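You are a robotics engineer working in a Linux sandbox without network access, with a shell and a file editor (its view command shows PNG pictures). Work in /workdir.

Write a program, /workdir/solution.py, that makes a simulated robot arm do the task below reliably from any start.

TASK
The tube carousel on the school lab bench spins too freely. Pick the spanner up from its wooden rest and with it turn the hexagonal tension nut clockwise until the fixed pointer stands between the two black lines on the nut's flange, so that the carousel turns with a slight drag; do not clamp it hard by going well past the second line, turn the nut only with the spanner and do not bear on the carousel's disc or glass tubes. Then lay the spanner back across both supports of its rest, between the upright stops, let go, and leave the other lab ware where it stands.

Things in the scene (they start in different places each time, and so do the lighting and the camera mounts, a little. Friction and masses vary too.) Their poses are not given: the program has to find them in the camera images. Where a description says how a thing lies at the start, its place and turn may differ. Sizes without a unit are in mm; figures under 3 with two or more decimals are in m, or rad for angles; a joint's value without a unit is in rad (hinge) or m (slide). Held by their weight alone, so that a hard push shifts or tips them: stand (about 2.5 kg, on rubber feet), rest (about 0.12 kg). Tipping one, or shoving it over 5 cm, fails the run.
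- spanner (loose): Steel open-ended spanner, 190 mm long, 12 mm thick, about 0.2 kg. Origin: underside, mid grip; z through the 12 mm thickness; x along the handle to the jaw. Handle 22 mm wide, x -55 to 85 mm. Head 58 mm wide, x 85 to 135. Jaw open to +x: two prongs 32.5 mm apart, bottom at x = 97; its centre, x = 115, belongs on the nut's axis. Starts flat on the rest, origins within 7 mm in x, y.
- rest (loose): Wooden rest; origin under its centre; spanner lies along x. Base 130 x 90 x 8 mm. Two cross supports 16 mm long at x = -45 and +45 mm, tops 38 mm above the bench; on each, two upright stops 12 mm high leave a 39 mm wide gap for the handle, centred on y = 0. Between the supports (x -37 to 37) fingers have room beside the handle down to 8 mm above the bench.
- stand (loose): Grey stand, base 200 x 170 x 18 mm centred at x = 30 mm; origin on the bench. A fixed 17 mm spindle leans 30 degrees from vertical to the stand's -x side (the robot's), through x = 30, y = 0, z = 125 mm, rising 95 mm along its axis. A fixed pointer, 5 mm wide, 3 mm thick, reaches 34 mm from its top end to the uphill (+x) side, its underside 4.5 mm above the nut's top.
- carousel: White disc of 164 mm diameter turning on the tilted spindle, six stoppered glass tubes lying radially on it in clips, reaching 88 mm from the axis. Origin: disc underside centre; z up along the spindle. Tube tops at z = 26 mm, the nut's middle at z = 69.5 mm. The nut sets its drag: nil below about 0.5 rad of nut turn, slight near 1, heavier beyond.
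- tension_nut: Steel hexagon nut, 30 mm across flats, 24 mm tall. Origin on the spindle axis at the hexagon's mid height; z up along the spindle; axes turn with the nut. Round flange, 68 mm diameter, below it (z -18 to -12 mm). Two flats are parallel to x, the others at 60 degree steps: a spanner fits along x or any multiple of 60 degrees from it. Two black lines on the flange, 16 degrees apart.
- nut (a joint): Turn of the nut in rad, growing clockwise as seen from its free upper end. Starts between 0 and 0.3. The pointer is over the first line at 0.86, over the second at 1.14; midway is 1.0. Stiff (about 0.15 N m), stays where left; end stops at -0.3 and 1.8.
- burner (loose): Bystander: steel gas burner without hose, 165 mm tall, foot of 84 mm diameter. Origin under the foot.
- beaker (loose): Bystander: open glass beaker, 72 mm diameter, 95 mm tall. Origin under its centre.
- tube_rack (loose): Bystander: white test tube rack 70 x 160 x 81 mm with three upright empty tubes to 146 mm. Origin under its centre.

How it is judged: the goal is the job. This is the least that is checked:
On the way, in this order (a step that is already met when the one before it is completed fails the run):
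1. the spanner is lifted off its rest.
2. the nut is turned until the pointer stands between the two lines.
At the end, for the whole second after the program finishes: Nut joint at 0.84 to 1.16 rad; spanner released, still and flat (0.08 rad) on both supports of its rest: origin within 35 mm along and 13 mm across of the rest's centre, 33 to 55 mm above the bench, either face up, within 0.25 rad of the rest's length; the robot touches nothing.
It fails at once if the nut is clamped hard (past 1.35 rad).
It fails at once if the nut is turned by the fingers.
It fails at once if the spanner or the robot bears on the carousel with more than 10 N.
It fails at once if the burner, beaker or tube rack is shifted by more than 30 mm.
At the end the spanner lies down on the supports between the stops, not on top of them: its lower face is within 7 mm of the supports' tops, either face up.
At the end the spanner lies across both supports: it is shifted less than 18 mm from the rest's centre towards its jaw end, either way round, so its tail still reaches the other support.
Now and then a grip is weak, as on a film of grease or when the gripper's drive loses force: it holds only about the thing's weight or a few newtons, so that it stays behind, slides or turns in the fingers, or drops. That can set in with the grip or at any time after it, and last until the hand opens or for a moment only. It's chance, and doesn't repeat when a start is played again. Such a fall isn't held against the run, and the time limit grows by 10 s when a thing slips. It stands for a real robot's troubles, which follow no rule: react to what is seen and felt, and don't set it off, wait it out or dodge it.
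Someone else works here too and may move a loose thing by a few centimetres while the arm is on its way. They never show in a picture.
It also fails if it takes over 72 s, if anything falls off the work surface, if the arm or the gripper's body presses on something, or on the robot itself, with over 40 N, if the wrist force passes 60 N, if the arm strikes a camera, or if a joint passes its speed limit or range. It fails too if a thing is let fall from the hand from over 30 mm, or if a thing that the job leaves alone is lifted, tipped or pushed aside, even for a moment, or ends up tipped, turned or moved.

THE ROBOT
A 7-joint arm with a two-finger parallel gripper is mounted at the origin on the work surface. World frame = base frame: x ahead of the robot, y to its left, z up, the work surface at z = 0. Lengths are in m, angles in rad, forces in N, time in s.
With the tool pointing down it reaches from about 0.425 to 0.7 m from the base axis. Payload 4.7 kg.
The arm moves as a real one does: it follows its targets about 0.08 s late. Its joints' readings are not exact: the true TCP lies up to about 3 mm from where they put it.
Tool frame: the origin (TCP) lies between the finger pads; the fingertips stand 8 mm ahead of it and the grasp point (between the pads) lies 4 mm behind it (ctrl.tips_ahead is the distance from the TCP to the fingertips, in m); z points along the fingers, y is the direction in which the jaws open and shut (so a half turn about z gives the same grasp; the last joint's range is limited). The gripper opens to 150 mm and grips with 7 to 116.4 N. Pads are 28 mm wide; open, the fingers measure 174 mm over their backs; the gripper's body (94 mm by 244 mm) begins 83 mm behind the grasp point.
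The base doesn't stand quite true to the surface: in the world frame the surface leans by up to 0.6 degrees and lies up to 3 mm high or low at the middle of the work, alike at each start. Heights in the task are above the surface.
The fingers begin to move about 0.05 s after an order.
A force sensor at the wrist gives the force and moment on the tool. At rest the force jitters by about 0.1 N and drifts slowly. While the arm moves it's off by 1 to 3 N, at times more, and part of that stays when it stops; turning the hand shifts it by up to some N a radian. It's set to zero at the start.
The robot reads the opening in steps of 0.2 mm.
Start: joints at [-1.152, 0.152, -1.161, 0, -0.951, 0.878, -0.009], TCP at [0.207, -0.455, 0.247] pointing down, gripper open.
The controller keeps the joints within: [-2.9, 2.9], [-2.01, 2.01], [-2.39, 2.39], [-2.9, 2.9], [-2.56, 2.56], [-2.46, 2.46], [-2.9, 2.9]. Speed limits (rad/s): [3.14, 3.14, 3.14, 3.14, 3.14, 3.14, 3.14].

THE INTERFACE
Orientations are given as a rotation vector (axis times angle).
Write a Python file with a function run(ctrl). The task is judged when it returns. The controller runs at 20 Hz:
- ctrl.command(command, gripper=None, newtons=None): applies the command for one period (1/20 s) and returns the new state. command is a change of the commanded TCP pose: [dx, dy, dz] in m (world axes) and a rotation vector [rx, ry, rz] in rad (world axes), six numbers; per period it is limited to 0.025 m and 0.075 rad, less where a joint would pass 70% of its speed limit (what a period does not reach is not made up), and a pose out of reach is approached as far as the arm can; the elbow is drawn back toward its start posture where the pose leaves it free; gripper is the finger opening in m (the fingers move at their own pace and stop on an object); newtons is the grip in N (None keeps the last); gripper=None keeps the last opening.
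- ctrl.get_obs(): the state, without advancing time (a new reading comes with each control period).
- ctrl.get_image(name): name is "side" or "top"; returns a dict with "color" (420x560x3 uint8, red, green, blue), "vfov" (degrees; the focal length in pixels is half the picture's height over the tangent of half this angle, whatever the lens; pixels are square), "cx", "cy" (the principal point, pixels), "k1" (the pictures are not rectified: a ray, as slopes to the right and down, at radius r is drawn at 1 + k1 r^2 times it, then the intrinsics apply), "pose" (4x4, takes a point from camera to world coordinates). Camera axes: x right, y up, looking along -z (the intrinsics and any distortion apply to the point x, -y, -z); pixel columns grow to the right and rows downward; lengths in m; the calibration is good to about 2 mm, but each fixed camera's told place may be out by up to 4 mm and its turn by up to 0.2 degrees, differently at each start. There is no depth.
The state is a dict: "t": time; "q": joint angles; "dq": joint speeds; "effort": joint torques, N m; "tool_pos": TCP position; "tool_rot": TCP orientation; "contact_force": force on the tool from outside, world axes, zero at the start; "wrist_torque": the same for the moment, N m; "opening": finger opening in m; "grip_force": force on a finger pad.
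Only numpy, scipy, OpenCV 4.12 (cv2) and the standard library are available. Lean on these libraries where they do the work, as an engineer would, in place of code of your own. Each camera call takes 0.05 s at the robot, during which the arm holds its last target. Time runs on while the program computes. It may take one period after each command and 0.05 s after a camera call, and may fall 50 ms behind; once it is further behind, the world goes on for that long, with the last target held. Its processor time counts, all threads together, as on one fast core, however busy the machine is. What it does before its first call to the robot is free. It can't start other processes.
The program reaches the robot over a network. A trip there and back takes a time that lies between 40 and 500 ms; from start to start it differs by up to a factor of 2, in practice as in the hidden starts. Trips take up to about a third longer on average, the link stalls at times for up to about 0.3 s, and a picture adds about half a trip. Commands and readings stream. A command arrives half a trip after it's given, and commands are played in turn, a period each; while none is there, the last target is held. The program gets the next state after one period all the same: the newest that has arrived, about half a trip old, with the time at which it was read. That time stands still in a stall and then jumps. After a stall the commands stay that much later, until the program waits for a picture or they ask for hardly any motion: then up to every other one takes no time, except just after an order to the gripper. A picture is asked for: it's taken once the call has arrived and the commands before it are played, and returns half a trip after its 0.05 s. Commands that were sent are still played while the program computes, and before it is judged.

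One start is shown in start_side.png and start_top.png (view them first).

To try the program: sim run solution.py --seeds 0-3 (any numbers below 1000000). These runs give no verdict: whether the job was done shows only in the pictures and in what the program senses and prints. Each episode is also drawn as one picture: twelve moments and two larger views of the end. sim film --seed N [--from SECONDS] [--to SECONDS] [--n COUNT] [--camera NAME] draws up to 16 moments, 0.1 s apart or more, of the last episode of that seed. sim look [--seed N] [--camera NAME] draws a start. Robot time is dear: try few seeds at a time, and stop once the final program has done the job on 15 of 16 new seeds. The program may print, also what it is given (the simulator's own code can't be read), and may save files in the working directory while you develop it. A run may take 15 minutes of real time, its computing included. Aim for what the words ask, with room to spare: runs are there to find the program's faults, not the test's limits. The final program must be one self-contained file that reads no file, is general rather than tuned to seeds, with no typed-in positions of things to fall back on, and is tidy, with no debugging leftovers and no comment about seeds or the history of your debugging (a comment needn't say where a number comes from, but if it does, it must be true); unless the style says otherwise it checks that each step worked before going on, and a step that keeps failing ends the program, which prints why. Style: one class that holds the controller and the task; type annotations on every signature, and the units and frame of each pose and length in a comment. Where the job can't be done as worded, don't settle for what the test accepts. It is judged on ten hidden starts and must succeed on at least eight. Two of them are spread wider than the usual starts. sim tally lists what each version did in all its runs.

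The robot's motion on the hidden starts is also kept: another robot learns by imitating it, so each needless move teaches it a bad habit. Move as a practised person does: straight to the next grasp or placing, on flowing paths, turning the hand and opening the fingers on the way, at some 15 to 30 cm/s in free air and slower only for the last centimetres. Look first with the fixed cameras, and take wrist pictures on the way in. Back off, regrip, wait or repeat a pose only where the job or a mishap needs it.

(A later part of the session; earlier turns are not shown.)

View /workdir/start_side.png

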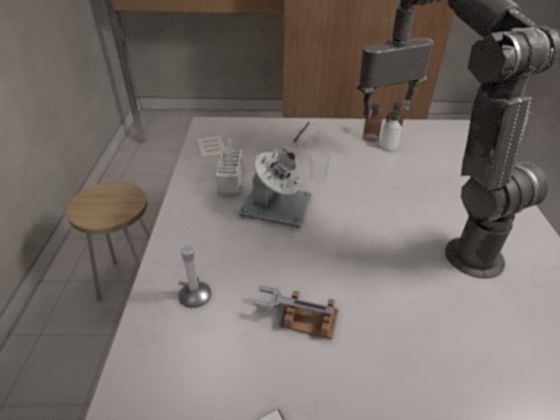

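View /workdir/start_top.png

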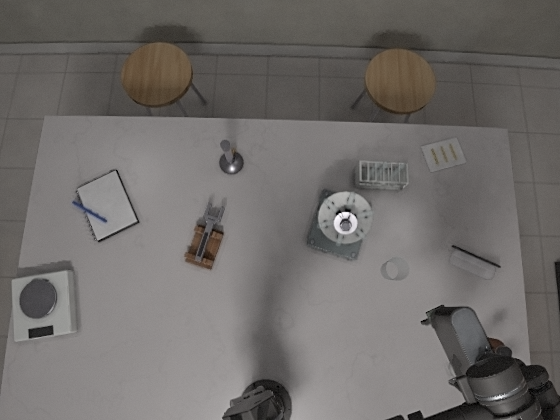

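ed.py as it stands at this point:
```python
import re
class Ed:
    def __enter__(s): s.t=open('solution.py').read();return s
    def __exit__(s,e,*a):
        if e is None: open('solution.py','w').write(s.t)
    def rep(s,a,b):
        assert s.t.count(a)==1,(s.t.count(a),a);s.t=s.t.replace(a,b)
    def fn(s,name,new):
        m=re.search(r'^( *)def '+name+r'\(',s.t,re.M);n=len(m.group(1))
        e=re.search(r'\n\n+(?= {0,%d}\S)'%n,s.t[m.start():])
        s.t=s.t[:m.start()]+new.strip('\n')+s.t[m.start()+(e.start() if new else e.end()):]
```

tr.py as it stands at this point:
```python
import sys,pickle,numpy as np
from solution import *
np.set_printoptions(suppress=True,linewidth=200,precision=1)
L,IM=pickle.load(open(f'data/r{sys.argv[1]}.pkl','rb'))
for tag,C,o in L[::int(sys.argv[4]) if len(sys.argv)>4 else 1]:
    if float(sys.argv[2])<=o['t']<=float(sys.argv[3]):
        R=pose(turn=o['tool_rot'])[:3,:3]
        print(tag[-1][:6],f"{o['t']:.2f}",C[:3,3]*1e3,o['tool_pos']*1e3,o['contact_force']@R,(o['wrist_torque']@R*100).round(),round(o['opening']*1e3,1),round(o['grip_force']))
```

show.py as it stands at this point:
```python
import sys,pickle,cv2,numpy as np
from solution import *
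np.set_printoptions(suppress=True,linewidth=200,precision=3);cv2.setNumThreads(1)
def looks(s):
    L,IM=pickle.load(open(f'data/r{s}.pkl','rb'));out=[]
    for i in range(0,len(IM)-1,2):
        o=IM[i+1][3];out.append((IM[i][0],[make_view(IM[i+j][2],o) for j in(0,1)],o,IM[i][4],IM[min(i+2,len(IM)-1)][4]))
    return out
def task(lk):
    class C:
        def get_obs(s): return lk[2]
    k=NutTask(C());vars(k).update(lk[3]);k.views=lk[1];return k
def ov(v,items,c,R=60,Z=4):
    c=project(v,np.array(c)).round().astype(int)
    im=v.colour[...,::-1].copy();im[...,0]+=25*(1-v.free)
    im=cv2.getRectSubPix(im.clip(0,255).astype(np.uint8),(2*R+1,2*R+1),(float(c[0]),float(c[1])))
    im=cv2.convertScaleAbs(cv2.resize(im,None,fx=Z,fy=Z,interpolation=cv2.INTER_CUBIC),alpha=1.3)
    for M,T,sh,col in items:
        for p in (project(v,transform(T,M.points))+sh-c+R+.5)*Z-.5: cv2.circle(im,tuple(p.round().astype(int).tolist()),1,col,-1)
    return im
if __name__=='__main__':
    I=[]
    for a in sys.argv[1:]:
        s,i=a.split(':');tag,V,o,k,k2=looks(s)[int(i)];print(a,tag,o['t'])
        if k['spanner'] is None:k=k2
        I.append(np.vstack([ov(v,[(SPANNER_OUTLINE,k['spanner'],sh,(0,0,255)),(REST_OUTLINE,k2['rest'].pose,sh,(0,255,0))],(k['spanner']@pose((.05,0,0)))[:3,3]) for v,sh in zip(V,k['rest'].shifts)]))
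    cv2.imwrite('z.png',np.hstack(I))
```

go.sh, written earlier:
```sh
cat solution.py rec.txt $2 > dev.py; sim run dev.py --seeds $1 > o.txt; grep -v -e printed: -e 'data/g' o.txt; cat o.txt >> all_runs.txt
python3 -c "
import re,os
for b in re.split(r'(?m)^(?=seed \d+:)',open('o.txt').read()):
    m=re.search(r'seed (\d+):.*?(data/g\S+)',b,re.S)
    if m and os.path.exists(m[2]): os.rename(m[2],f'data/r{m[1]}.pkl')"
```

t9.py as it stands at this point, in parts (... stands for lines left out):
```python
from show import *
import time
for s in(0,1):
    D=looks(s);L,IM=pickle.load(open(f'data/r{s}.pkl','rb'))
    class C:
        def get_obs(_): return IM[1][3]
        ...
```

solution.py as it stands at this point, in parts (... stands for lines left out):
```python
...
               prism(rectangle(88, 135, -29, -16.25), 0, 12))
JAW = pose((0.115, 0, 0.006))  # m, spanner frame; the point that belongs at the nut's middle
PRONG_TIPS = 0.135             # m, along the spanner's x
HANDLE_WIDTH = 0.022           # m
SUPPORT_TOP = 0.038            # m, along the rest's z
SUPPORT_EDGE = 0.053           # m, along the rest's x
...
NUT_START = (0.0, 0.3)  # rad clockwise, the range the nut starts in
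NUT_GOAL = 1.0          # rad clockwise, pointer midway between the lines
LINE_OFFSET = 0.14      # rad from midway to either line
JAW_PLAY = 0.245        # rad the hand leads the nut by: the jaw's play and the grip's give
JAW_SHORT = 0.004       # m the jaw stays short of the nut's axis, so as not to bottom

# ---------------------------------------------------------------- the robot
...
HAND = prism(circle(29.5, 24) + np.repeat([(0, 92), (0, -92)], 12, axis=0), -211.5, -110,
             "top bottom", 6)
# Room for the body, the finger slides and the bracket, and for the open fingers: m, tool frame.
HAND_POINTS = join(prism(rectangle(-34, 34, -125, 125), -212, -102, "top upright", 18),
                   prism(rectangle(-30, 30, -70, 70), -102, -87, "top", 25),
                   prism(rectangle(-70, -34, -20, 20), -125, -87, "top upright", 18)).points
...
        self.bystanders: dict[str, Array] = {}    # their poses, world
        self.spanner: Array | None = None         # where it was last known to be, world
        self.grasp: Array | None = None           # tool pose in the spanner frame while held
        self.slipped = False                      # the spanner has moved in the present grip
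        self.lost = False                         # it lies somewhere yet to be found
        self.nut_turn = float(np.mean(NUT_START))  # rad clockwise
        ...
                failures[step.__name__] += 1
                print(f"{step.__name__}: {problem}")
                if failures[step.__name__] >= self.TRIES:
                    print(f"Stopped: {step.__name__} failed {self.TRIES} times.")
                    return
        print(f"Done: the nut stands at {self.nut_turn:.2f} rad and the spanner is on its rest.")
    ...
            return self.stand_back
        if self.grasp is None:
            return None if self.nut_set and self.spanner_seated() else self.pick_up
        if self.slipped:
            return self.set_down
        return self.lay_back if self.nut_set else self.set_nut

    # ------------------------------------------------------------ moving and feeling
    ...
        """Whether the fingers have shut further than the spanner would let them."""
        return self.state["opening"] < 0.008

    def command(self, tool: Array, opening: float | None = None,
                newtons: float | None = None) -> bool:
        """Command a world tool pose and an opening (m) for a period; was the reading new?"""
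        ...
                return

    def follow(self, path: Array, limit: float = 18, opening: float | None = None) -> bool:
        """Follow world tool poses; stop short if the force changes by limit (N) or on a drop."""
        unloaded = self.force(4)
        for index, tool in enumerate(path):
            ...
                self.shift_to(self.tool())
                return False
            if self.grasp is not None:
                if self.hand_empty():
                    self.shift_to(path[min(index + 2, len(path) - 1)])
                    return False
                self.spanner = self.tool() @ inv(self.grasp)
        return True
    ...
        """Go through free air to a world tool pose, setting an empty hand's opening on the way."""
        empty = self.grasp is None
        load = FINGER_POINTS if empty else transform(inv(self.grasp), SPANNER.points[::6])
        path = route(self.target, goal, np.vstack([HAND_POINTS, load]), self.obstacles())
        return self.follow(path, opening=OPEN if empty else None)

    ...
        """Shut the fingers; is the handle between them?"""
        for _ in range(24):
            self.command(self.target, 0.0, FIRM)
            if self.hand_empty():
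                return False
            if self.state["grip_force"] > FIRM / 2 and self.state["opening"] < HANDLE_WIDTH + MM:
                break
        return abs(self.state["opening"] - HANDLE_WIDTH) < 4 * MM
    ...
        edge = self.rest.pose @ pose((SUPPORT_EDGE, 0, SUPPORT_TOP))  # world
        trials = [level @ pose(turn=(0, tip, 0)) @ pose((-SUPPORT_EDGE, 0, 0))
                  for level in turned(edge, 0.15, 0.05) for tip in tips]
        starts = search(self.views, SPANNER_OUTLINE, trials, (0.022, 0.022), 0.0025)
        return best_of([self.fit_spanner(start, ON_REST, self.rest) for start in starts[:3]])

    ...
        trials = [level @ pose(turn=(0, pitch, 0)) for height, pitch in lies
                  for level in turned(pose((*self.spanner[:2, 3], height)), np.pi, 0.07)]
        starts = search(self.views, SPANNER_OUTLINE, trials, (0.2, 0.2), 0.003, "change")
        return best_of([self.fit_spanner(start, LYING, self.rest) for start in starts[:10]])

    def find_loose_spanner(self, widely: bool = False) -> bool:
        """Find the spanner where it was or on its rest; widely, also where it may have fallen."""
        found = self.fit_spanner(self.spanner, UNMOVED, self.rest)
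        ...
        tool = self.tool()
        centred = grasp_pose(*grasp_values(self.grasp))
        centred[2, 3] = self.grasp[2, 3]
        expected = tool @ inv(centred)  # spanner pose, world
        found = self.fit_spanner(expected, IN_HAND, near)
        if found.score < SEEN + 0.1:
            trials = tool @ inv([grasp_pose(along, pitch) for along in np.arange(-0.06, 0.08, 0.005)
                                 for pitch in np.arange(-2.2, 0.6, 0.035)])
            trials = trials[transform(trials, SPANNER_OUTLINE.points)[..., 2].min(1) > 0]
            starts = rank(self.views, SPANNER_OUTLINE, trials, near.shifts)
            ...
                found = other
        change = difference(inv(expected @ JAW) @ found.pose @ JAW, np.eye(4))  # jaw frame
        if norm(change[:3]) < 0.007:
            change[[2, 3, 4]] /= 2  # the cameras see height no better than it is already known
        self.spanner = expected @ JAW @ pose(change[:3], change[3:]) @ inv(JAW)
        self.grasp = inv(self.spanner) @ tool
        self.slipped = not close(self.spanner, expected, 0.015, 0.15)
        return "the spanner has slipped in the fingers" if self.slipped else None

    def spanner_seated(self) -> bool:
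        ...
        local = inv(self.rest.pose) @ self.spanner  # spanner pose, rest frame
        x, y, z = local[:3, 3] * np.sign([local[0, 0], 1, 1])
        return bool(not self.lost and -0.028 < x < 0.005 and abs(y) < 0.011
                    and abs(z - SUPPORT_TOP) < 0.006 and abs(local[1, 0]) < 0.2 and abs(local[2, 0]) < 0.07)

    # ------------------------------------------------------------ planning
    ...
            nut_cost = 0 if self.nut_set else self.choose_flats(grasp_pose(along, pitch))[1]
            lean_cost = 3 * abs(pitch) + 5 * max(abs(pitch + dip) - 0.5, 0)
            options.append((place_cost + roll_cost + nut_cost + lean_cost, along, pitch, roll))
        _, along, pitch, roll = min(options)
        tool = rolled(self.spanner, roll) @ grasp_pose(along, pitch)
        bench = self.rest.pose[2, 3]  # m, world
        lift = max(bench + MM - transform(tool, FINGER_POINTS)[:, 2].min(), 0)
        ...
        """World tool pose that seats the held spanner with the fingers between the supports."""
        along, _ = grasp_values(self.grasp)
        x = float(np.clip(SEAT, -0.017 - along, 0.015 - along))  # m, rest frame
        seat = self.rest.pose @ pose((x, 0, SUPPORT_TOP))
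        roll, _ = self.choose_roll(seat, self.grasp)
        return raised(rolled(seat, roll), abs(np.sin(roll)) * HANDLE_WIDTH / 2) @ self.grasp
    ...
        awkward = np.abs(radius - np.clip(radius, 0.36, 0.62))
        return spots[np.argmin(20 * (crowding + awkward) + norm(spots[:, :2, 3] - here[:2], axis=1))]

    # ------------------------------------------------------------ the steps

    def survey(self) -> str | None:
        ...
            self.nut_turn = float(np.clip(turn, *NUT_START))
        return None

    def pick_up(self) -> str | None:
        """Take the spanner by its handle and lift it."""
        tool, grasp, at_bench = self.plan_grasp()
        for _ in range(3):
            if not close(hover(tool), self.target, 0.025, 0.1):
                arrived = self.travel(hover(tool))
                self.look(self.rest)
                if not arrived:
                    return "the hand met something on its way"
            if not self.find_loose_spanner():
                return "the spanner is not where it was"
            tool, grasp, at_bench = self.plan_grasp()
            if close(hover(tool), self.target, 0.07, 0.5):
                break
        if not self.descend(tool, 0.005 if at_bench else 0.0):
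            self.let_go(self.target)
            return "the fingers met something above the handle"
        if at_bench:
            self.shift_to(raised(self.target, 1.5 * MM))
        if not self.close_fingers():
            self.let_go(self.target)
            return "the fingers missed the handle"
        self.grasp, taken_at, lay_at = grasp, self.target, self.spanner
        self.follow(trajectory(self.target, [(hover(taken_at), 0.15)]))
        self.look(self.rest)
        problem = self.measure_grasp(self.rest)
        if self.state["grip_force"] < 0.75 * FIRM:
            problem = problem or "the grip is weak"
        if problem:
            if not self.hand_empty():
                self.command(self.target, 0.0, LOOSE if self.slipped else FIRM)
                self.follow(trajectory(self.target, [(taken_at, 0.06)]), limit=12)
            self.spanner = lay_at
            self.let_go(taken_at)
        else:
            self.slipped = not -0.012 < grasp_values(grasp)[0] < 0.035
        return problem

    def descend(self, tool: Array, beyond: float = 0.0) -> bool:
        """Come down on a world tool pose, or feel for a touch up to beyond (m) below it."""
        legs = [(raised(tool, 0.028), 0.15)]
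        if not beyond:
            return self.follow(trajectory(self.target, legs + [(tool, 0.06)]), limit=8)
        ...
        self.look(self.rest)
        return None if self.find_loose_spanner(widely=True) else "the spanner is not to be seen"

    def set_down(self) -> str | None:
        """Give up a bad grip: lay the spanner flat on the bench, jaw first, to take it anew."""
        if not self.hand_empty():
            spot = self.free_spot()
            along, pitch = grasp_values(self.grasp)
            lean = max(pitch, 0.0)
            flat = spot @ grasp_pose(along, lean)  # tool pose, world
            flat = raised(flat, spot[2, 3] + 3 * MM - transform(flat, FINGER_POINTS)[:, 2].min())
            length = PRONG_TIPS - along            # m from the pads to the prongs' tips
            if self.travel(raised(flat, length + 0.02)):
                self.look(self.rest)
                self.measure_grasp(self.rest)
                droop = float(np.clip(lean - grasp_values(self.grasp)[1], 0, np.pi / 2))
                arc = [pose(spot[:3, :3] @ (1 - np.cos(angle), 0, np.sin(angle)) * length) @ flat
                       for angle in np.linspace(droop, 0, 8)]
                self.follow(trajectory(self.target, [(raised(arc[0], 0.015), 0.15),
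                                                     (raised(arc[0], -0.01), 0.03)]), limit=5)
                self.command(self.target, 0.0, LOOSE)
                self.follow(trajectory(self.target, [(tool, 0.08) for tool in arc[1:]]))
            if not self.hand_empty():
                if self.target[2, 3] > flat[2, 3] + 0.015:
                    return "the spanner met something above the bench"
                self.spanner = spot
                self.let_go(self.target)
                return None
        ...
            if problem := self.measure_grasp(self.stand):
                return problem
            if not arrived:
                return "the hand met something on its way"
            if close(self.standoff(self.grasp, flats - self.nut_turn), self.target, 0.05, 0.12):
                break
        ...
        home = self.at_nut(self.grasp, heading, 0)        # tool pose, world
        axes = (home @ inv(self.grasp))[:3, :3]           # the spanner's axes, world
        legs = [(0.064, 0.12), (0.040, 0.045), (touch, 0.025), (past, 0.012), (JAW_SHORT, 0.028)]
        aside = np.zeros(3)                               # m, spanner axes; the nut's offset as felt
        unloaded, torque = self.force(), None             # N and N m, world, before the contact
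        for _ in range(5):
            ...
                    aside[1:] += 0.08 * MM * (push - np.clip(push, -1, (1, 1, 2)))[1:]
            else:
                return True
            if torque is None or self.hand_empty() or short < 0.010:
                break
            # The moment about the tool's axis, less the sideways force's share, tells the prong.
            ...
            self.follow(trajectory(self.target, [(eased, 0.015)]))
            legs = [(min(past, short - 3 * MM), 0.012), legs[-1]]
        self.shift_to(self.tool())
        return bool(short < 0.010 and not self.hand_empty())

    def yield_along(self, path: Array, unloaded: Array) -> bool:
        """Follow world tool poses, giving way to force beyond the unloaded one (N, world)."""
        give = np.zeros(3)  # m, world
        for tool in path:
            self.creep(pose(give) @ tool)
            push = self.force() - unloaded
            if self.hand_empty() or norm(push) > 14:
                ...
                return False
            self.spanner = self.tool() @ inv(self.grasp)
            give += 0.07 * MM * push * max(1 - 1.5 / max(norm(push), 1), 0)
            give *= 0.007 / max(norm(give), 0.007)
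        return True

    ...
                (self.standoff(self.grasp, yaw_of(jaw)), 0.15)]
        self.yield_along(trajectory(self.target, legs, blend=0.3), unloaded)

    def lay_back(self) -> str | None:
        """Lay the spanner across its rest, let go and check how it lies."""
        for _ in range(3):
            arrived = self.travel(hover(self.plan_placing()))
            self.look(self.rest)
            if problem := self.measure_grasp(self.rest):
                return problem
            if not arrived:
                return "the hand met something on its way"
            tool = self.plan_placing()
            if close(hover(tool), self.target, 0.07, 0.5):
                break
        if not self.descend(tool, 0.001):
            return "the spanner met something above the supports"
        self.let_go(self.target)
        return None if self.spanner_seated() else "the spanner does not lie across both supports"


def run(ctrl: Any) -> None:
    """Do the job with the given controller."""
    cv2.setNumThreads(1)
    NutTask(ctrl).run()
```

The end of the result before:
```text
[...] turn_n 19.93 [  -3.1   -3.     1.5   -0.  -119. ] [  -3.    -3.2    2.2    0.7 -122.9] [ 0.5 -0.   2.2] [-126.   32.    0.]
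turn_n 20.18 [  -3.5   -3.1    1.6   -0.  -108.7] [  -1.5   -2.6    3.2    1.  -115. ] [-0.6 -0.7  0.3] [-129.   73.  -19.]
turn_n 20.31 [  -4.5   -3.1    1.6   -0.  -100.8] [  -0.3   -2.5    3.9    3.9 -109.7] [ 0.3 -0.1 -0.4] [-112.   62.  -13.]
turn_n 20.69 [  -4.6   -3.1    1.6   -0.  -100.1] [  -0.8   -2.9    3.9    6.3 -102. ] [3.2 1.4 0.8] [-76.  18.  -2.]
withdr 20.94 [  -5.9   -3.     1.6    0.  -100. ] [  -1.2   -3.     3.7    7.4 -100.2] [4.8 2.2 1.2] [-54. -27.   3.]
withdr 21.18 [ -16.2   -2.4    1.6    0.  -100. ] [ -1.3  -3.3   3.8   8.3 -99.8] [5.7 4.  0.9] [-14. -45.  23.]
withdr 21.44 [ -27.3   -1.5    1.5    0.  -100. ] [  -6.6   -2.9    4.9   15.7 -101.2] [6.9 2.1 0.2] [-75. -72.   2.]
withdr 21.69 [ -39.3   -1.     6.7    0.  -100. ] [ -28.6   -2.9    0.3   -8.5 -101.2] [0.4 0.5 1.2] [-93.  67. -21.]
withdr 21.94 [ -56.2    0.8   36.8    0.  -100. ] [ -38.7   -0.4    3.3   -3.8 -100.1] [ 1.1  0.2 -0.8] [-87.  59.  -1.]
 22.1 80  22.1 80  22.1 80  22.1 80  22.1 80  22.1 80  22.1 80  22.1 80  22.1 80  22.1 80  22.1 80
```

```bash
cd /workdir; python3 - <<'E'
from ed import Ed
with Ed() as e:
    e.rep('''        expected = tool @ inv(centred)  # spanner pose, world
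''','''        # A handle taken with a rolled hand stays a little askew, which widens the opening.
        askew = np.clip((self.state["opening"] - HANDLE_WIDTH) / 0.010, 0, abs(self.grasp_roll))
        expected = rolled(tool @ inv(centred), -np.sign(self.grasp_roll) * askew)  # world
''')
    e.rep("HANDLE_WIDTH = 0.022           # m","HANDLE_WIDTH = 0.0215          # m between pads that grip it firmly")
    e.rep("< HANDLE_WIDTH + MM:","< HANDLE_WIDTH + 2 * MM:")
    e.rep('''            change[[2, 3, 4]] /= 2  # the cameras see height no better than it is already known
''','''            change /= 2  # within the noise: the sight of the hand tells as much
        change[1] = np.clip(change[1], -0.7 * MM, 0.7 * MM)  # the fingers centre the handle
''')
    e.rep('''        self.slipped = False     ''','''        self.grasp_roll = 0.0                     # rad the hand was rolled by in taking it
        self.slipped = False     ''')
    e.rep('''        _, along, pitch, roll = min(options)
        tool = rolled(self.spanner, roll)''','''        _, along, pitch, self.grasp_roll = min(options)
        tool = rolled(self.spanner, self.grasp_roll)''')
    e.rep("rectangle(-34, 34, -125, 125), -212, -102","rectangle(-31, 31, -123, 123), -212, -104")
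    e.rep("JAW_PLAY = 0.245","JAW_PLAY = 0.24 ");e.rep("JAW_SHORT = 0.004","JAW_SHORT = 0.005")
    e.rep("aside = np.zeros(3)                               #","aside = np.array([0, -0.5 * MM, 0])               #")
    e.t=e.t.replace("short < 0.010","short < 0.011")
    e.rep('''        give = np.zeros(3)  # m, world
''','''        give = np.zeros(3)  # m, world
        spindle = (self.stand.pose @ NUT)[:3, 2]
''')
    e.rep('''            give *= 0.007''','''            give -= spindle * (give @ spindle - np.clip(give @ spindle, -1.5 * MM, 1.5 * MM))
            give *= 0.007''')
    e.rep("seat = self.rest.pose @ pose((x, 0, SUPPORT_TOP))","seat = self.rest.pose @ pose((x, 0, SUPPORT_TOP + 1.5 * MM))")
    e.rep("abs(z - SUPPORT_TOP) < 0.006","abs(z - SUPPORT_TOP) < 0.007")
    e.rep('''            return "the spanner met something above the supports"
''','''            return "the spanner met something above the supports"
        self.spanner = raised(tool, -1.5 * MM) @ inv(self.grasp)
''')
E
mk(){ cat > $1 <<E
ST={'n':0,'on':False,'done':False,'m':0}
def FAULT(k,tag,g,n):
    if tag[1:]==$2 and not ST['done']:
        ST['n']+=1
        if ST['n']==$3: ST['on']=ST['done']=True;print('   FAULT at',k.state['t'])
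    if ST['on']:
        ST['m']+=1
        if g: ST['on']=False;return g,n
        if ST['m']>$5: ST['on']=False;return 0.,FIRM
        return $4
    return g,n
E
}
mk fa.txt "['set_nut','travel']" 22 "0.0219,7" 9999
mk fb.txt "['set_nut','travel']" 20 "0.03,7" 6
mk fc.txt "['lay_back','travel']" 27 "0.03,7" 6
declare -f mk > mk.sh
bash go.sh 16 fa.txt; bash go.sh 17 fb.txt; bash go.sh 18 fc.txt
```

```text
seed 16: ran (39.79 s, 2.34 s of it while the program computed)
  peaks (forces smoothed over 0.04 s; joint_speed as a share of its limit): {'wrist_N': 24.1, 'joint_speed': 0.62}
      0.0-  0.3 survey None  nut 0.043 ()
      4.7-  4.7 find_loose_spanner True [-4.714  3.61  38.   ] [ 0.    0.   -0.03] sc 0.48
      4.7-  6.0 descend True dF 2.8 q3 -1.20 op 48.1 gf 0
      6.0-  6.3 close_fingers True dF 2.0 q3 -1.20 op 21.5 gf 80
      7.5-  7.5 measure_grasp None [17.898  0.301  1.432] [-0.006  0.007  0.001] sc 0.49
       FAULT at 8.6583
     10.8- 10.8 measure_grasp the spanner has slipped in the fingers [23.609 -0.486  8.208] [-0.002 -2.199 -0.003] sc 0.52
      7.5- 10.8 set_nut the spanner has slipped in the fingers dF 6.8 q3 -1.83 op 22.1 gf 4 nut 0.043 () read 0.043297298316999626
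    set_nut: the spanner has slipped in the fingers
     12.7- 12.7 measure_grasp None [15.427 -0.24   4.785] [-0.001 -2.163  0.   ] sc 0.34
     18.6- 18.6 find_loose_spanner True [-327.651 -397.975    0.41 ] [ 0.001 -0.     0.984] sc 0.42
     10.8- 18.6 set_down None dF 15.9 q3 -1.80 op 48.1 gf 0
     18.6- 18.6 find_loose_spanner True [-327.745 -398.115    0.605] [ 0.001 -0.001  0.984] sc 0.42
     18.6- 20.8 descend True dF 21.9 q3 -1.75 op 48.1 gf 11
     21.0- 21.3 close_fingers True dF 5.5 q3 -1.75 op 21.5 gf 84
     22.4- 22.4 measure_grasp None [32.788  0.011  7.854] [ 0.     0.008 -0.001] sc 0.42
     25.0- 25.0 measure_grasp None [33.897  0.595  8.288] [-0.004  0.01   0.001] sc 0.53
     25.0- 28.2 engage True dF 3.2 q3 -2.16 op 21.5 gf 80 nut-in-jaw [ 5.269  0.123 -3.429]
     28.2- 31.1 turn_nut True dF 6.1 q3 -2.04 op 21.5 gf 80 nut 1.000 (0.0,) nut-in-jaw [-1.419 -0.354 -7.339]
     31.1- 32.5 withdraw None dF 2.6 q3 -2.07 op 21.5 gf 80
     32.9- 32.9 measure_grasp None [34.563  0.238 10.056] [-0.015  0.007  0.001] sc 0.54
     22.4- 32.9 set_nut None dF 6.2 q3 -2.16 op 21.5 gf 80 nut 0.998 () read 0.9981718487615565
     35.5- 35.5 measure_grasp None [34.571  0.258 10.613] [-0.005  0.002  0.001] sc 0.52
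     35.5- 36.8 descend True dF 13.8 q3 -1.18 op 21.5 gf 80
     38.2- 38.2 find_loose_spanner True [-19.754  -0.401  38.024] [ 0.    -0.    -0.028] sc 0.52
    Done: the nut stands at 1.00 rad and the spanner is on its rest.
seed 16 drawn, picture: /workdir/pics/film_55_16.png
1 run
seed 17: ran (40.61 s, 3.31 s of it while the program computed)
  peaks (forces smoothed over 0.04 s; joint_speed as a share of its limit): {'wrist_N': 23.41, 'joint_speed': 0.52}
      0.0-  0.3 survey None  nut 0.285 ()
      4.7-  4.7 find_loose_spanner True [ 2.85  -4.478 38.345] [ 0.    -0.001  0.003] sc 0.47
      4.7-  5.9 descend True dF 2.6 q3 -1.39 op 48.1 gf 0
      5.9-  6.4 close_fingers True dF 1.1 q3 -1.39 op 21.5 gf 80
      7.5-  7.5 measure_grasp None [12.102  0.185  2.513] [ 0.001 -0.007 -0.001] sc 0.51
       FAULT at 8.4667
      7.5-  9.5 travel False dF 10.0 q3 -1.88 op 0.4 gf 0
      9.9-  9.9 measure_grasp the spanner has left the fingers [12.102  0.185  2.513] [ 0.001 -0.007 -0.001] sc 0.00
      7.5-  9.9 set_nut the spanner has left the fingers dF 10.0 q3 -1.88 op 0.4 gf 0 nut 0.285 () read 0.28146200979233177
    set_nut: the spanner has left the fingers
      9.9-  9.9 set_down None 
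     12.1- 12.1 find_loose_spanner True [ -91.513 -198.313    0.947] [0.025 0.008 0.331] sc 0.63
      9.9- 12.1 stand_back None dF 5.2 q3 -1.90 op 48.1 gf 0
     15.5- 15.5 find_loose_spanner True [ -91.576 -198.327    1.002] [0.025 0.008 0.332] sc 0.53
     15.5- 17.0 descend True dF 16.4 q3 -1.86 op 48.1 gf 9
     17.2- 17.5 close_fingers True dF 10.6 q3 -1.86 op 21.5 gf 83
     18.4- 18.4 measure_grasp the spanner has left the fingers [20.     0.     9.162] [0. 0. 0.] sc 0.00
     19.6- 19.6 find_loose_spanner True [ -92.174 -197.586    0.648] [0.025 0.008 0.333] sc 0.49
     12.1- 19.6 pick_up the spanner has left the fingers dF 16.1 q3 -1.86 op 48.1 gf 0
    pick_up: the spanner has left the fingers
     19.6- 19.6 find_loose_spanner True [ -92.632 -197.284    0.533] [0.025 0.007 0.333] sc 0.52
     19.6- 21.5 descend True dF 19.1 q3 -1.86 op 48.1 gf 9
     21.6- 21.9 close_fingers True dF 13.7 q3 -1.86 op 21.5 gf 83
     23.0- 23.0 measure_grasp None [20.13   0.176 10.125] [-0.002 -0.013 -0.   ] sc 0.46
     25.8- 25.8 measure_grasp None [21.308  0.071 10.036] [-0.002 -0.007 -0.   ] sc 0.54
     25.8- 29.0 engage True dF 2.1 q3 -1.93 op 21.5 gf 80 nut-in-jaw [ 5.29   0.371 -3.415]
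     29.0- 31.9 turn_nut True dF 4.7 q3 -2.04 op 21.5 gf 80 nut 1.000 (1.0471975511965976,) nut-in-jaw [ 6.653 -0.278 -2.376]
     31.9- 33.3 withdraw None dF 2.6 q3 -2.13 op 21.5 gf 80
     33.7- 33.7 measure_grasp None [19.187  0.673  8.637] [-0.004  0.002  0.   ] sc 0.52
     23.0- 33.7 set_nut None dF 5.8 q3 -2.13 op 21.5 gf 80 nut 0.963 () read 0.9625031129634027
     36.5- 36.5 measure_grasp None [21.681  0.148 11.755] [-0.    -0.034 -0.005] sc 0.49
     36.5- 37.9 descend True dF 9.9 q3 -1.41 op 21.5 gf 80
     39.1- 39.1 find_loose_spanner True [-9.315 -0.77  38.296] [ 0.    -0.001 -0.003] sc 0.52
    Done: the nut stands at 0.96 rad and the spanner is on its rest.
seed 17 drawn, picture: /workdir/pics/film_56_17.png
1 run
seed 18: ran (38.59 s, 3.27 s of it while the program computed)
  peaks (forces smoothed over 0.04 s; joint_speed as a share of its limit): {'wrist_N': 18.13, 'joint_speed': 0.33}
      0.0-  0.4 survey None  nut 0.300 ()
      5.2-  5.2 find_loose_spanner True [-1.146 -3.884 38.2  ] [ 0.    -0.     0.005] sc 0.48
      5.2-  6.5 descend True dF 2.2 q3 -1.18 op 48.1 gf 0
      6.5-  6.8 close_fingers True dF 1.1 q3 -1.18 op 21.5 gf 80
      8.0-  8.0 measure_grasp None [14.673 -0.262  2.157] [-0.002  0.     0.   ] sc 0.48
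     11.4- 11.4 measure_grasp None [15.354  0.602  0.588] [-0.004  0.007 -0.001] sc 0.52
     11.4- 14.7 engage True dF 3.3 q3 -1.84 op 21.5 gf 80 nut-in-jaw [ 6.855  0.572 -3.426]
     14.7- 17.7 turn_nut True dF 7.0 q3 -1.79 op 21.5 gf 80 nut 1.000 (1.0471975511965976,) nut-in-jaw [-1.295  1.748 -2.705]
     17.7- 19.2 withdraw None dF 2.4 q3 -1.96 op 21.5 gf 80
     19.6- 19.6 measure_grasp None [14.894  0.015 -0.763] [-0.005  0.006 -0.002] sc 0.52
      8.0- 19.6 set_nut None dF 7.3 q3 -1.96 op 21.5 gf 80 nut 1.000 () read None
       FAULT at 21.075
     19.6- 21.9 travel False dF 6.4 q3 -1.96 op 0.4 gf 0
     22.3- 22.3 measure_grasp the spanner has left the fingers [14.894  0.015 -0.763] [-0.005  0.006 -0.002] sc 0.00
     19.6- 22.3 lay_back the spanner has left the fingers dF 6.4 q3 -1.96 op 0.4 gf 0
    lay_back: the spanner has left the fingers
     22.3- 22.3 set_down None 
     24.9- 24.9 find_loose_spanner True [-28.713 -99.556   1.492] [ 0.045  0.004 -0.051] sc 0.64
     22.3- 24.9 stand_back None dF 4.5 q3 -1.40 op 48.1 gf 0
     28.4- 28.4 find_loose_spanner True [-28.523 -99.611   1.424] [ 0.045  0.004 -0.051] sc 0.57
     28.4- 30.0 descend True dF 12.4 q3 -1.43 op 48.1 gf 6
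     30.1- 30.5 close_fingers True dF 7.2 q3 -1.43 op 21.5 gf 82
     31.9- 31.9 measure_grasp None [19.907  0.878 14.974] [-0.003 -0.036 -0.007] sc 0.44
     34.2- 34.2 measure_grasp None [18.989 -0.091 13.391] [-0.001 -0.017 -0.   ] sc 0.51
     34.2- 35.6 descend True dF 1.6 q3 -1.20 op 21.5 gf 79
     36.9- 36.9 find_loose_spanner True [-10.092  -0.291  38.027] [ 0. -0.  0.] sc 0.49
    Done: the nut stands at 1.00 rad and the spanner is on its rest.
seed 18 drawn, picture: /workdir/pics/film_57_18.png
1 run
```

```bash
cd /workdir; sim film --seed 16 --from 8.5 --to 22.5 --n 16; python3 tr.py 17 16.0 18.2 2; python3 tr.py 16 12.7 21 8; cp $(ls -t pics/part_*_16.png | head -1) n.png
```

View /workdir/n.png

```text
picture: /workdir/pics/part_1_16.png
descen 16.07 [380.3 145.4  36.1] [380.4 144.8  44.3] [ 0.4 -0.7 -2.6] [7. 1. 1.] 48.1 0
descen 16.17 [380.3 145.6  28.5] [380.  144.6  35.4] [ 1.3 -0.9 -3.1] [ 8. -0. -1.] 48.1 0
descen 16.26 [380.3 145.6  22.8] [379.9 144.5  28.5] [ 0.2 -0.8 -1.4] [ 8.  1. -1.] 48.1 0
descen 16.37 [380.3 145.6  17.9] [380.1 144.5  22.6] [ 0.9 -0.9 -3.1] [7. 2. 0.] 48.1 0
descen 16.46 [380.3 145.6  14.4] [380.4 144.6  18.5] [-0.2 -0.6 -2.4] [ 9. -2. -1.] 48.1 0
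descen 16.57 [380.3 145.6  12.5] [380.1 144.8  14.7] [ 0.2  0.  -2.5] [ 9.  0. -2.] 48.1 0
descen 16.67 [380.3 145.6  11.2] [380.2 145.1  12.8] [ 0.4 -0.4 -3.4] [ 7.  0. -2.] 48.1 0
descen 16.77 [380.3 145.6  10. ] [380.3 145.3  11.6] [ 0.4 -0.5 -3.3] [ 9. -0. -1.] 48.1 0
descen 16.86 [380.3 145.6   8.8] [380.4 145.4  11. ] [  1.6   0.1 -14.4] [44. -2.  0.] 48.1 7
descen 16.97 [380.3 145.6   8.9] [380.4 145.4  11. ] [  0.6  -0.2 -15.1] [38.  9. -2.] 48.1 6
pick_u 17.07 [380.4 145.4  11. ] [380.4 145.4  11. ] [  1.1  -0.1 -14.8] [37. 13. -1.] 48.1 5
pick_u 17.17 [380.4 145.4  12.1] [380.4 145.4  11. ] [  1.    0.  -17.6] [49. 10. -2.] 48.1 8
close_ 17.27 [380.4 145.4  12.5] [380.4 145.4  11. ] [  0.9  -0.3 -16.1] [43. 12. -0.] 48.1 6
close_ 17.37 [380.4 145.4  12.5] [382.1 142.2  10.7] [ -0.1  -2.4 -11.2] [69.  2.  1.] 40.6 4
close_ 17.47 [380.4 145.4  12.5] [383.  142.5  10.6] [  0.2  -2.6 -12.7] [111.  21.  -1.] 21.5 83
pick_u 17.56 [380.4 145.4  12.7] [383.  142.6  10.6] [  0.5  -0.9 -10.5] [41.  5. -2.] 21.5 82
pick_u 17.67 [380.4 145.4  15. ] [382.9 142.7  10.6] [  0.6  -0.9 -10.4] [48.  0. -6.] 21.7 63
pick_u 17.76 [380.4 145.4  22.5] [382.5 143.   10.9] [-1.6 -2.  -1.7] [ 37. -22.   0.] 21.9 8
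pick_u 17.87 [380.4 145.4  35. ] [375.6 144.   16.5] [ 1.4 -2.2 -0.6] [36.  5.  0.] 21.9 8
pick_u 17.97 [380.4 145.4  47.6] [374.5 144.2  31.2] [ 0.2  1.5 -1.8] [-1.  4. -1.] 5.6 0
pick_u 18.07 [380.4 145.4  53.2] [378.9 145.7  46.1] [-0.7 -1.1 -4. ] [11. -3. -0.] 0.7 0
set_do 13.12 [ 388.2 -229.8  148.2] [ 388.1 -230.1  148.6] [-0.6 -0.5 -0.2] [ 5. -1.  2.] 22.1 3
set_do 13.51 [ 396.  -193.3  146.7] [ 389.8 -221.3  149.5] [ 2.6 -0.3 -0. ] [-1. 28.  3.] 22.1 3
set_do 13.92 [ 389.8 -221.3  149.5] [ 390.9 -205.1  147.1] [ 0.5 -0.4  0.2] [-2.  5.  2.] 22.1 3
set_do 14.32 [ 392.1 -210.   146. ] [ 390.3 -219.6  149.2] [-0.1 -0.   0.4] [ 1. -3.  2.] 22.1 3
set_do 14.72 [ 398.3 -180.1  136.8] [ 397.6 -190.1  140.3] [-0.5 -0.   0. ] [ 3. -3.  0.] 22.1 3
set_do 15.11 [ 404.3 -151.4  127.5] [ 402.6 -160.1  131. ] [-0.8 -0.2 -0.3] [ 3. -0.  2.] 22.1 3
set_do 15.50 [ 400.4 -166.7  116.7] [ 402.3 -152.5  123.1] [-0.1 -0.3 -2.1] [ 1. -3.  2.] 22.1 3
set_do 15.92 [ 394.2 -192.4   99.1] [ 395.3 -183.9  108.3] [-0.6 -0.8 -7.6] [-7. 17.  1.] 22.1 4
set_do 16.32 [ 389.4 -212.5   74.9] [ 388.1 -215.3   86.5] [  3.6   0.6 -11.3] [-33.  96.  -5.] 22.1 7
set_do 16.71 [ 386.3 -225.3   46. ] [ 386.6 -222.5   56.5] [ 0.7 -1.1 -1.6] [1. 9. 0.] 22.1 4
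set_do 17.12 [ 385.2 -230.1   17.2] [ 385.3 -228.9   24.8] [ 0.5  0.3 -0.7] [4. 5. 2.] 22.1 3
let_go 17.51 [ 385.1 -230.4   13.9] [ 384.9 -230.    14.3] [-0.5 -0.3 -3.2] [-1.  1.  2.] 24.5 0
let_go 17.92 [ 385.1 -230.4   34.3] [ 384.8 -230.4   14.8] [ 0.6 -2.7  0.6] [30. 11.  3.] 48.1 0
descen 19.09 [ 385.1 -230.4   58.7] [ 384.8 -230.8   59. ] [-0.1 -0.4 -2.6] [7. 2. 1.] 48.1 0
descen 19.49 [ 385.1 -229.5   32.2] [ 385.9 -231.5   47.3] [-0.2 -0.1 -2.6] [4. 2. 1.] 48.1 0
descen 19.88 [ 385.1 -229.4   15.3] [ 384.2 -230.4   19.4] [-0.3  0.3 -2.5] [4. 0. 2.] 48.1 0
descen 20.27 [ 385.1 -229.4   10.4] [ 384.3 -230.4   12.4] [-0.  -0.4 -3. ] [ 2.  5. -0.] 48.1 0
descen 20.68 [ 385.1 -229.4    5.7] [ 384.7 -230.     8.9] [ -0.2  -0.1 -17.9] [-52.  -5.   0.] 48.1 8
```

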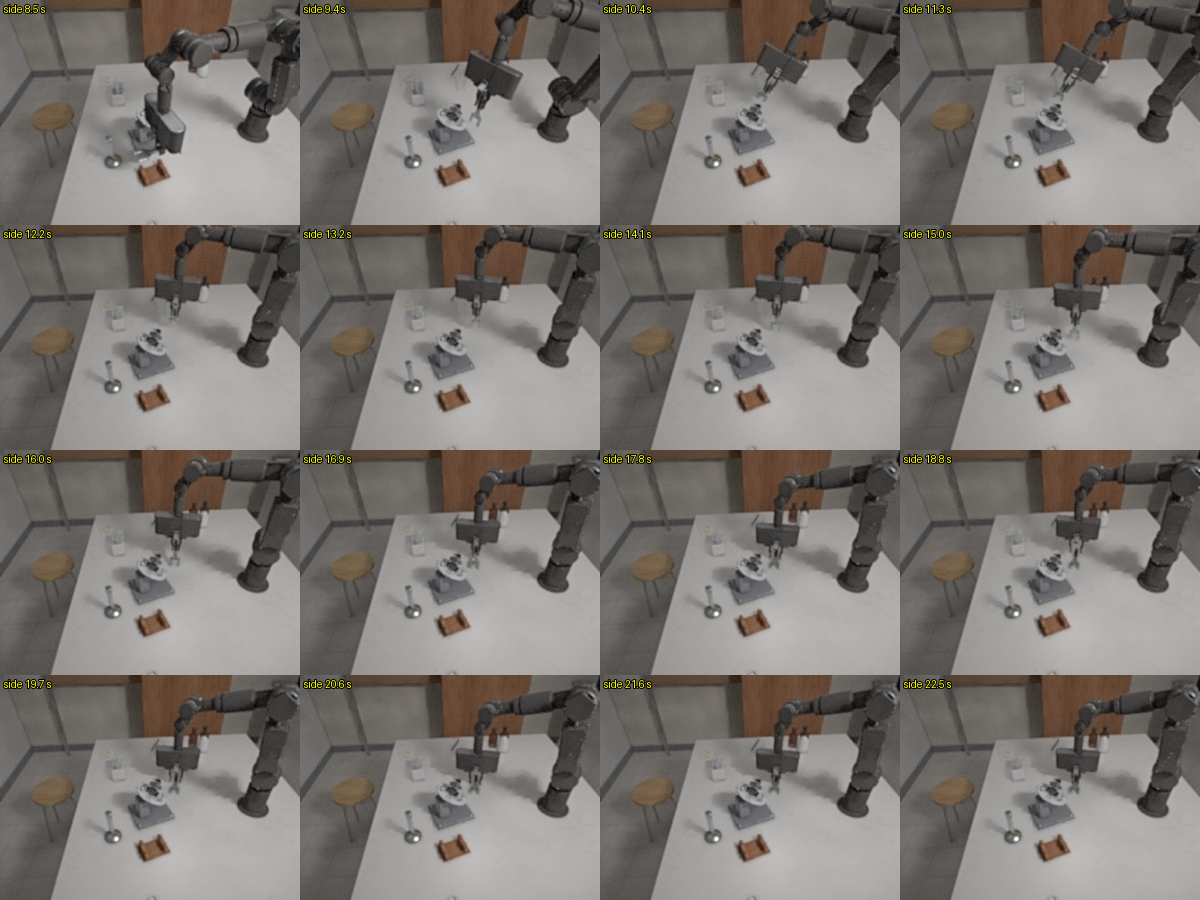

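```bash
cd /workdir; python3 - <<'E'
from ed import Ed
with Ed() as e:
    e.rep("trials, (0.022, 0.022), 0.0025)","trials, (0.04, 0.022), 0.0025)")
    e.rep("np.arange(-2.2, 0.6, 0.035)","np.arange(-2.35, 0.6, 0.035)")
    e.rep('''        return best_of([self.fit_spanner(start, LYING, self.rest) for start in starts[:10]])''',
'''        found = best_of([self.fit_spanner(start, LYING, self.rest) for start in starts[:10]])
        if found.pose[2, 2] > np.cos(0.07):
            found.pose = pose(found.pose[:3, 3], (0, 0, yaw_of(found.pose)))
        return found''')
    e.rep('''    def command(self''','''    def grip_weak(self) -> bool:
        """Whether the pads press far less than ordered."""
        return self.state["grip_force"] < FIRM / 2

    def command(self''')
    e.rep('if self.state["grip_force"] > FIRM / 2 and','if not self.grip_weak() and')
    e.rep('''                if self.hand_empty():
                    self.shift_to(path[min(index + 2, len(path) - 1)])
                    return False''','''                if self.hand_empty() or (self.grip_weak() and not self.slipped):
                    self.shift_to(path[min(index + 1, len(path) - 1)])
                    return False''')
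    e.rep("if the force changes by limit (N) or on a drop.","if the force changes by limit (N) or the grip fails.")
    e.rep('''        self.slipped = not close(self.spanner, expected, 0.015, 0.15)
        return "the spanner has slipped in the fingers" if self.slipped else None''','''        self.slipped = self.slipped or self.grip_weak() or not close(self.spanner, expected, 0.015, 0.15)
        return "the spanner is slipping in the fingers" if self.slipped else None''')
    e.rep('''        path = route(self.target''','''        if self.slipped:
            load = np.vstack([load, transform(inv(grasp_pose(0, -np.pi / 2)), SPANNER.points[::6])])
        path = route(self.target''')
    e.rep("    def find_loose_spanner(","    def find_loose_spanner(")
    e.fn('pick_up','''
    def pick_up(self) -> str | None:
        """Take the spanner by its handle and lift it."""
        tool, grasp, at_bench = self.plan_grasp()
        for _ in range(3):
            if not close(hover(tool), self.target, 0.025, 0.1):
                arrived = self.travel(hover(tool))
                self.look(self.rest)
                if not arrived:
                    return "the hand met something on its way"
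                if not self.find_loose_spanner():
                    return "the spanner is not where it was"
                tool, grasp, at_bench = self.plan_grasp()
            if close(hover(tool), self.target, 0.025, 0.3):
                break
        if not self.descend(tool, 0.005 if at_bench else 0.0):
            self.let_go(tool)
            return "the fingers met something above the handle"
        if at_bench:
            self.shift_to(raised(self.target, 0.7 * MM))
        if not self.close_fingers():
            self.let_go(tool)
            return "the fingers missed the handle"
        self.grasp, tool, spanner = grasp, self.target, self.spanner
        self.follow(trajectory(tool, [(hover(tool), 0.15)]))
        self.look(self.rest)
        if problem := self.measure_grasp(self.rest):
            self.lower_loosely(tool, spanner)
            return problem
        # Taken too near either end, it can't go back between the supports without a new grip.
        self.slipped = not -0.012 < grasp_values(grasp)[0] < 0.035
        return None

    def lower_loosely(self, tool: Array, spanner: Array) -> None:
        """Let a slipping spanner settle on what is just below it; both poses (world) are the ends."""
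        if not self.hand_empty():
            self.command(self.target, 0.0, LOOSE)
            self.follow(trajectory(self.target, [(tool, 0.06)]), limit=12)
        self.spanner = spanner
        self.let_go(tool)
''')
    e.fn('set_down','''
    def set_down(self) -> str | None:
        """Give up a bad grip: lay the spanner flat on the bench, jaw first, to take it anew."""
        if not self.hand_empty():
            spot = self.free_spot()
            arc = self.laying_arc(spot)
            if self.travel(raised(arc[0], max(0.16 - arc[0][2, 3], 0.02))):
                self.look(self.rest)
                self.measure_grasp(self.rest)
                arc = self.laying_arc(spot)
                self.follow(trajectory(self.target, [(raised(arc[0], 0.01), 0.15)]), limit=12)
                self.follow(trajectory(self.target, [(raised(arc[0], -0.008), 0.02)]), limit=3)
                self.command(self.target, 0.0, LOOSE)
                self.follow(trajectory(self.target, [(tool, 0.08) for tool in arc[1:]]))
            if not self.hand_empty():
                if self.target[2, 3] > arc[-1][2, 3] + 0.012:
                    return "the spanner met something above the bench"
                self.spanner = spot
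                self.let_go(self.target)
                return None
        self.grasp, self.slipped, self.lost = None, False, True
        return None
''')
    e.rep('''    # ------------------------------------------------------------ the steps''','''    def laying_arc(self, spot: Array) -> list[Array]:
        """World tool poses that lower the drooping spanner about its tips to a spot (world pose)."""
        along, pitch = grasp_values(self.grasp)
        flat = spot @ grasp_pose(along, max(pitch, 0))  # tool pose, world
        lowest = spot[2, 3] + 3 * MM - transform(flat, FINGER_POINTS)[:, 2].min()  # m above flat
        length = PRONG_TIPS - along  # m from the pads to the prongs' tips
        return [pose(spot[:3, :3] @ (1.15 * length * (1 - np.cos(droop)), 0,
                                     max(length * np.sin(droop), lowest))) @ flat
                for droop in np.linspace(np.clip(-pitch, 0, np.pi / 2), 0, 8)]

    # ------------------------------------------------------------ the steps''')
    e.fn('lay_back','''
    def lay_back(self) -> str | None:
        """Lay the spanner across its rest, let go and check how it lies."""
        for _ in range(3):
            arrived = self.travel(hover(self.plan_placing()))
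            self.look(self.rest)
            tool, grasp = self.plan_placing(), self.grasp
            if problem := self.measure_grasp(self.rest):
                if close(hover(tool), self.target, 0.015, 0.1):
                    self.lower_loosely(tool, tool @ inv(grasp))
                return problem
            if not arrived:
                return "the hand had to stop on its way"
            tool = self.plan_placing()
            if close(hover(tool), self.target, 0.025, 0.3):
                break
        if not self.descend(tool, 0.001):
            return "the spanner stopped above the supports"
        self.spanner = raised(tool, -1.5 * MM) @ inv(self.grasp)
        self.let_go(self.target)
        return None if self.spanner_seated() else "the spanner does not lie across both supports"
''')
    e.rep('''                return "the hand met something on its way"
            if close(self.standoff(self.grasp, flats - self.nut_turn), self.target, 0.05, 0.12):''','''                return "the hand had to stop on its way"
            if close(self.standoff(self.grasp, flats - self.nut_turn), self.target, 0.025, 0.12):''')
    e.rep('''                    print(f"Stopped:''','''                    if step == self.set_nut and not self.slipped:
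                        self.lay_back()
                    print(f"Stopped:''')
E
cat > moved.py <<'E'
from show import *
from multiprocessing import Pool
def one(s):
    L,IM=pickle.load(open(f'data/r{s}.pkl','rb'));cur=[0];out=[];rng=np.random.default_rng(int(s))
    class C:
        def get_obs(_): return IM[cur[0]+1][3]
        def get_image(_,n): return IM[cur[0]+(n=='top')][2]
    k=NutTask(C());k.survey();R,S=k.rest,k.stand;B=dict(k.bystanders);n=0
    def pert(X):
        a=rng.uniform(0,6.3);d=rng.uniform(.012,.05);return Sighting(pose=X.pose@pose((d*np.cos(a),d*np.sin(a),0),(0,0,rng.uniform(-.3,.3)*(rng.random()<.5))),shifts=X.shifts,score=X.score)
    for i in range(2,len(IM),2):
      for rep in range(2):
        cur[0]=i;a=IM[i][4];k.grasp=a['grasp'];k.spanner=a['spanner'];k.rest,k.stand=pert(R),pert(S);k.bystanders=dict(B);x='';n+=1
        if i==2: k.spanner=k.rest.pose@inv(R.pose)@k.spanner
        k.look(k.rest);e=[difference(k.rest.pose,R.pose)*1e3,difference(k.stand.pose,S.pose)*1e3];bad=False
        if i==2: r=k.find_loose_spanner();d=difference(k.spanner,IM[4][4]['spanner'] if 0 else a['spanner'])*1e3;x=(r,d.round());bad=not r or norm(d[:3])>5
        b={m:round(norm((B[m]-k.bystanders[m])[:3,3])*1e3) for m in B};b={m:v for m,v in b.items() if v>12}
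        if bad or norm(e[0][:3])>3.5 or abs(e[0][5])>45 or norm(e[1][:3])>1.5 or abs(e[1][5])>20 or (b and not rep): out.append(f"{s}:{i//2} {IM[i][0][-1]} {e[0][[0,1,2,5]].round()} {k.rest.score:.2f} {e[1][[0,1,2,5]].round(1)} {x} {b}")
    return '\n'.join(out+[f'{s}: {n} tests'])
with Pool(4) as p: print('\n'.join(p.map(one,sys.argv[1:])))
E
OMP_NUM_THREADS=1 python3 moved.py 2 4 5 6 7 8 10 11 12 13 14 15
```

```text
2:1 pick_up [ 0.  0. -1.  3.] 0.60 [-0.1 -0.2  1.3 26.8] (True, array([-0., -0., -1., -1.,  2., -5.])) {}
2:1 pick_up [ 0.  0. -0.  7.] 0.58 [-0.2 -0.3  1.3 28.1] (True, array([-0., -0., -1., -0.,  1., -4.])) {}
2:2 pick_up [ 0.  1. -1. 15.] 0.61 [-0.2 -0.2  1.3 26.7]  {}
2:2 pick_up [ 0.  1. -1. 15.] 0.60 [-0.3 -0.1  1.4 29.3]  {}
2:5 lay_back [ 0.  1. -1. 10.] 0.59 [-0.2 -0.2  1.5 24.9]  {}
2:5 lay_back [ 0.  1. -1. 10.] 0.59 [-0.3 -0.2  1.5 23.9]  {}
2:6 let_go [ 0.  0. -0.  0.] 0.58 [-0.  -0.2  1.3 24.9]  {}
2:6 let_go [ 0.  0. -0.  2.] 0.58 [-0.  -0.2  1.3 24.7]  {}
2: 12 tests
4:1 pick_up [0. 1. 1. 1.] 0.47 [-1.5  0.3  1.8  5.5] (True, array([ 0., -0., -1., -4., -5., -3.])) {}
4:1 pick_up [0. 0. 0. 2.] 0.47 [-1.5  0.3  1.8  5.4] (True, array([ 0., -0., -1., -4., -5., -2.])) {}
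4:2 pick_up [ 0.  1. -0.  2.] 0.51 [-1.5  0.3  1.6  5.7]  {}
4:2 pick_up [ 0.  1. -0.  6.] 0.51 [-1.5  0.3  1.8  6.4]  {}
4:5 lay_back [ 0.  1. -0. -3.] 0.52 [-1.6  0.5  1.7  2.8]  {}
4:5 lay_back [ 0.  1. -0. -5.] 0.52 [-1.6  0.4  1.7  3.1]  {}
4:6 let_go [0. 0. 1. 9.] 0.48 [-1.2  0.3  1.4  4.4]  {}
4:6 let_go [0. 0. 0. 8.] 0.48 [-1.2  0.4  1.4  3.1]  {}
4: 12 tests
5:1 pick_up [ 0. -0. -0.  1.] 0.51 [-0.2  0.1  0.1  7. ] (True, array([ -9.,   2.,  -1.,  -0.,  -5., -11.])) {'rack': 14}
5:1 pick_up [ 0. -0.  0.  2.] 0.52 [-0.2  0.4  0.2  4.4] (True, array([ -8.,   2.,  -1.,  -0.,  -5., -13.])) {'rack': 14}
5:3 set_nut [ 0. -0.  1.  0.] 0.56 [-0.3  0.2  0.1  4.3]  {'rack': 13}
5:4 set_nut [ 0. -0.  1.  1.] 0.55 [ 0.6 -0.3 -0.4  5.9]  {'rack': 13}
5:5 lay_back [ 0. -1.  0. -2.] 0.56 [-0.2  0.3  0.2  5.7]  {'rack': 13}
5:6 let_go [ 0. -1.  1. -2.] 0.54 [-0.2  0.2 -0.   2.8]  {'rack': 13}
5: 12 tests
6: 12 tests
7:1 pick_up [-0.  0. -1. -1.] 0.54 [-0.7 -0.1  1.   4.5] (True, array([-0.,  0., -2., -1.,  1., -9.])) {'rack': 20}
7:2 pick_up [-1.  0. -1.  6.] 0.56 [-0.6  0.   0.9  4.2]  {'rack': 20}
7:3 set_nut [-0.  0. -1.  4.] 0.58 [ 0.4  0.1 -0.9 -6.2]  {'rack': 20}
7:4 set_nut [-0. -0. -0.  1.] 0.58 [-0.8  0.5  0.8 -2.1]  {'rack': 20}
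7:5 lay_back [-0.  0. -1. 13.] 0.57 [-0.7 -0.3  0.7  7.9]  {'rack': 20}
7:6 let_go [-0.  0. -0. -2.] 0.54 [-0.4 -0.1  0.8  3. ]  {'rack': 20}
7: 12 tests
8: 12 tests
10:1 pick_up [ 0. -0. -0.  2.] 0.53 [0.  0.4 0.  0.4] (True, array([-1., -0., -1., -3.,  0., -0.])) {'rack': 27}
10:2 pick_up [ 0.  0. -1.  9.] 0.54 [-0.   0.3  0.3 -0.6]  {'rack': 39}
10:3 set_nut [0. 0. 0. 8.] 0.55 [ 0.9  0.4 -1.4 -7.9]  {'rack': 27}
10:3 set_nut [ 0. -0. -0.  8.] 0.55 [ 0.9  0.5 -1.4 -6.7]  {'rack': 27}
10:4 set_nut [ 0. -0. -1.  5.] 0.56 [ 0.2  0.5 -0.  -2.8]  {'rack': 27}
10:5 lay_back [ 0.  0. -0. 13.] 0.50 [-0.2  0.3  0.1  1.9]  {'rack': 39}
10:6 let_go [-0. -0.  0.  6.] 0.52 [-0.1  0.3  0.1 -0.1]  {'rack': 27}
10: 12 tests
11:1 pick_up [ 0.  0. -0.  1.] 0.46 [0.3 0.2 0.2 1.6] (True, array([ -0.,   0.,   1., -24.,   6.,   6.])) {'rack': 13}
11:4 set_nut [0. 1. 0. 7.] 0.53 [ 0.8 -0.2 -0.2 -0. ]  {'rack': 13}
11:5 lay_back [ 0.  0. -1.  6.] 0.49 [0.4 0.1 0.1 4. ]  {'rack': 13}
11: 12 tests
12:4 set_nut [-0.  0.  0.  2.] 0.60 [ 0.6 -1.1 -0.5 -4.1]  {'rack': 30}
12:5 lay_back [ 0.  0.  0. -3.] 0.59 [-0.4  0.5  0.2 -5.7]  {'rack': 13}
12:6 let_go [-0.  0.  1. -0.] 0.54 [-0.2  0.4  0.1 -3.7]  {'rack': 13}
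12: 12 tests
13:1 pick_up [-0. -1.  0. -3.] 0.54 [ 0.2 -0.1 -0.1  7.7] (True, array([  4.,   1.,  15.,  61., 236.,   3.])) {'rack': 46}
13:1 pick_up [-0. -1.  0. -3.] 0.54 [ 0.2 -0.1 -0.1  7.5] (True, array([  4.,   0.,  15.,  61., 236.,   3.])) {'rack': 46}
13:2 pick_up [ 0. -0.  0.  1.] 0.56 [ 0.1  0.1 -0.1  1.4]  {'rack': 44}
13:3 set_nut [ 0.  0. -0. -1.] 0.59 [ 0.9 -0.2 -0.5  0.8]  {'rack': 43}
13:4 set_nut [ 0.  0.  0. -1.] 0.60 [ 0.9 -0.4 -0.7  3.7]  {'rack': 38}
13:5 lay_back [-0. -0.  0.  5.] 0.52 [-0.2  0.   0.1  2.7]  {'rack': 43}
13:6 let_go [-0.  0.  0. -2.] 0.53 [-0.4  0.   0.1  6.2]  {'rack': 43}
13: 12 tests
14:5 lay_back [17.  5.  0.  0.] 0.48 [-0.4 -0.5  1.4  6.8]  {}
14: 12 tests
15: 12 tests
```

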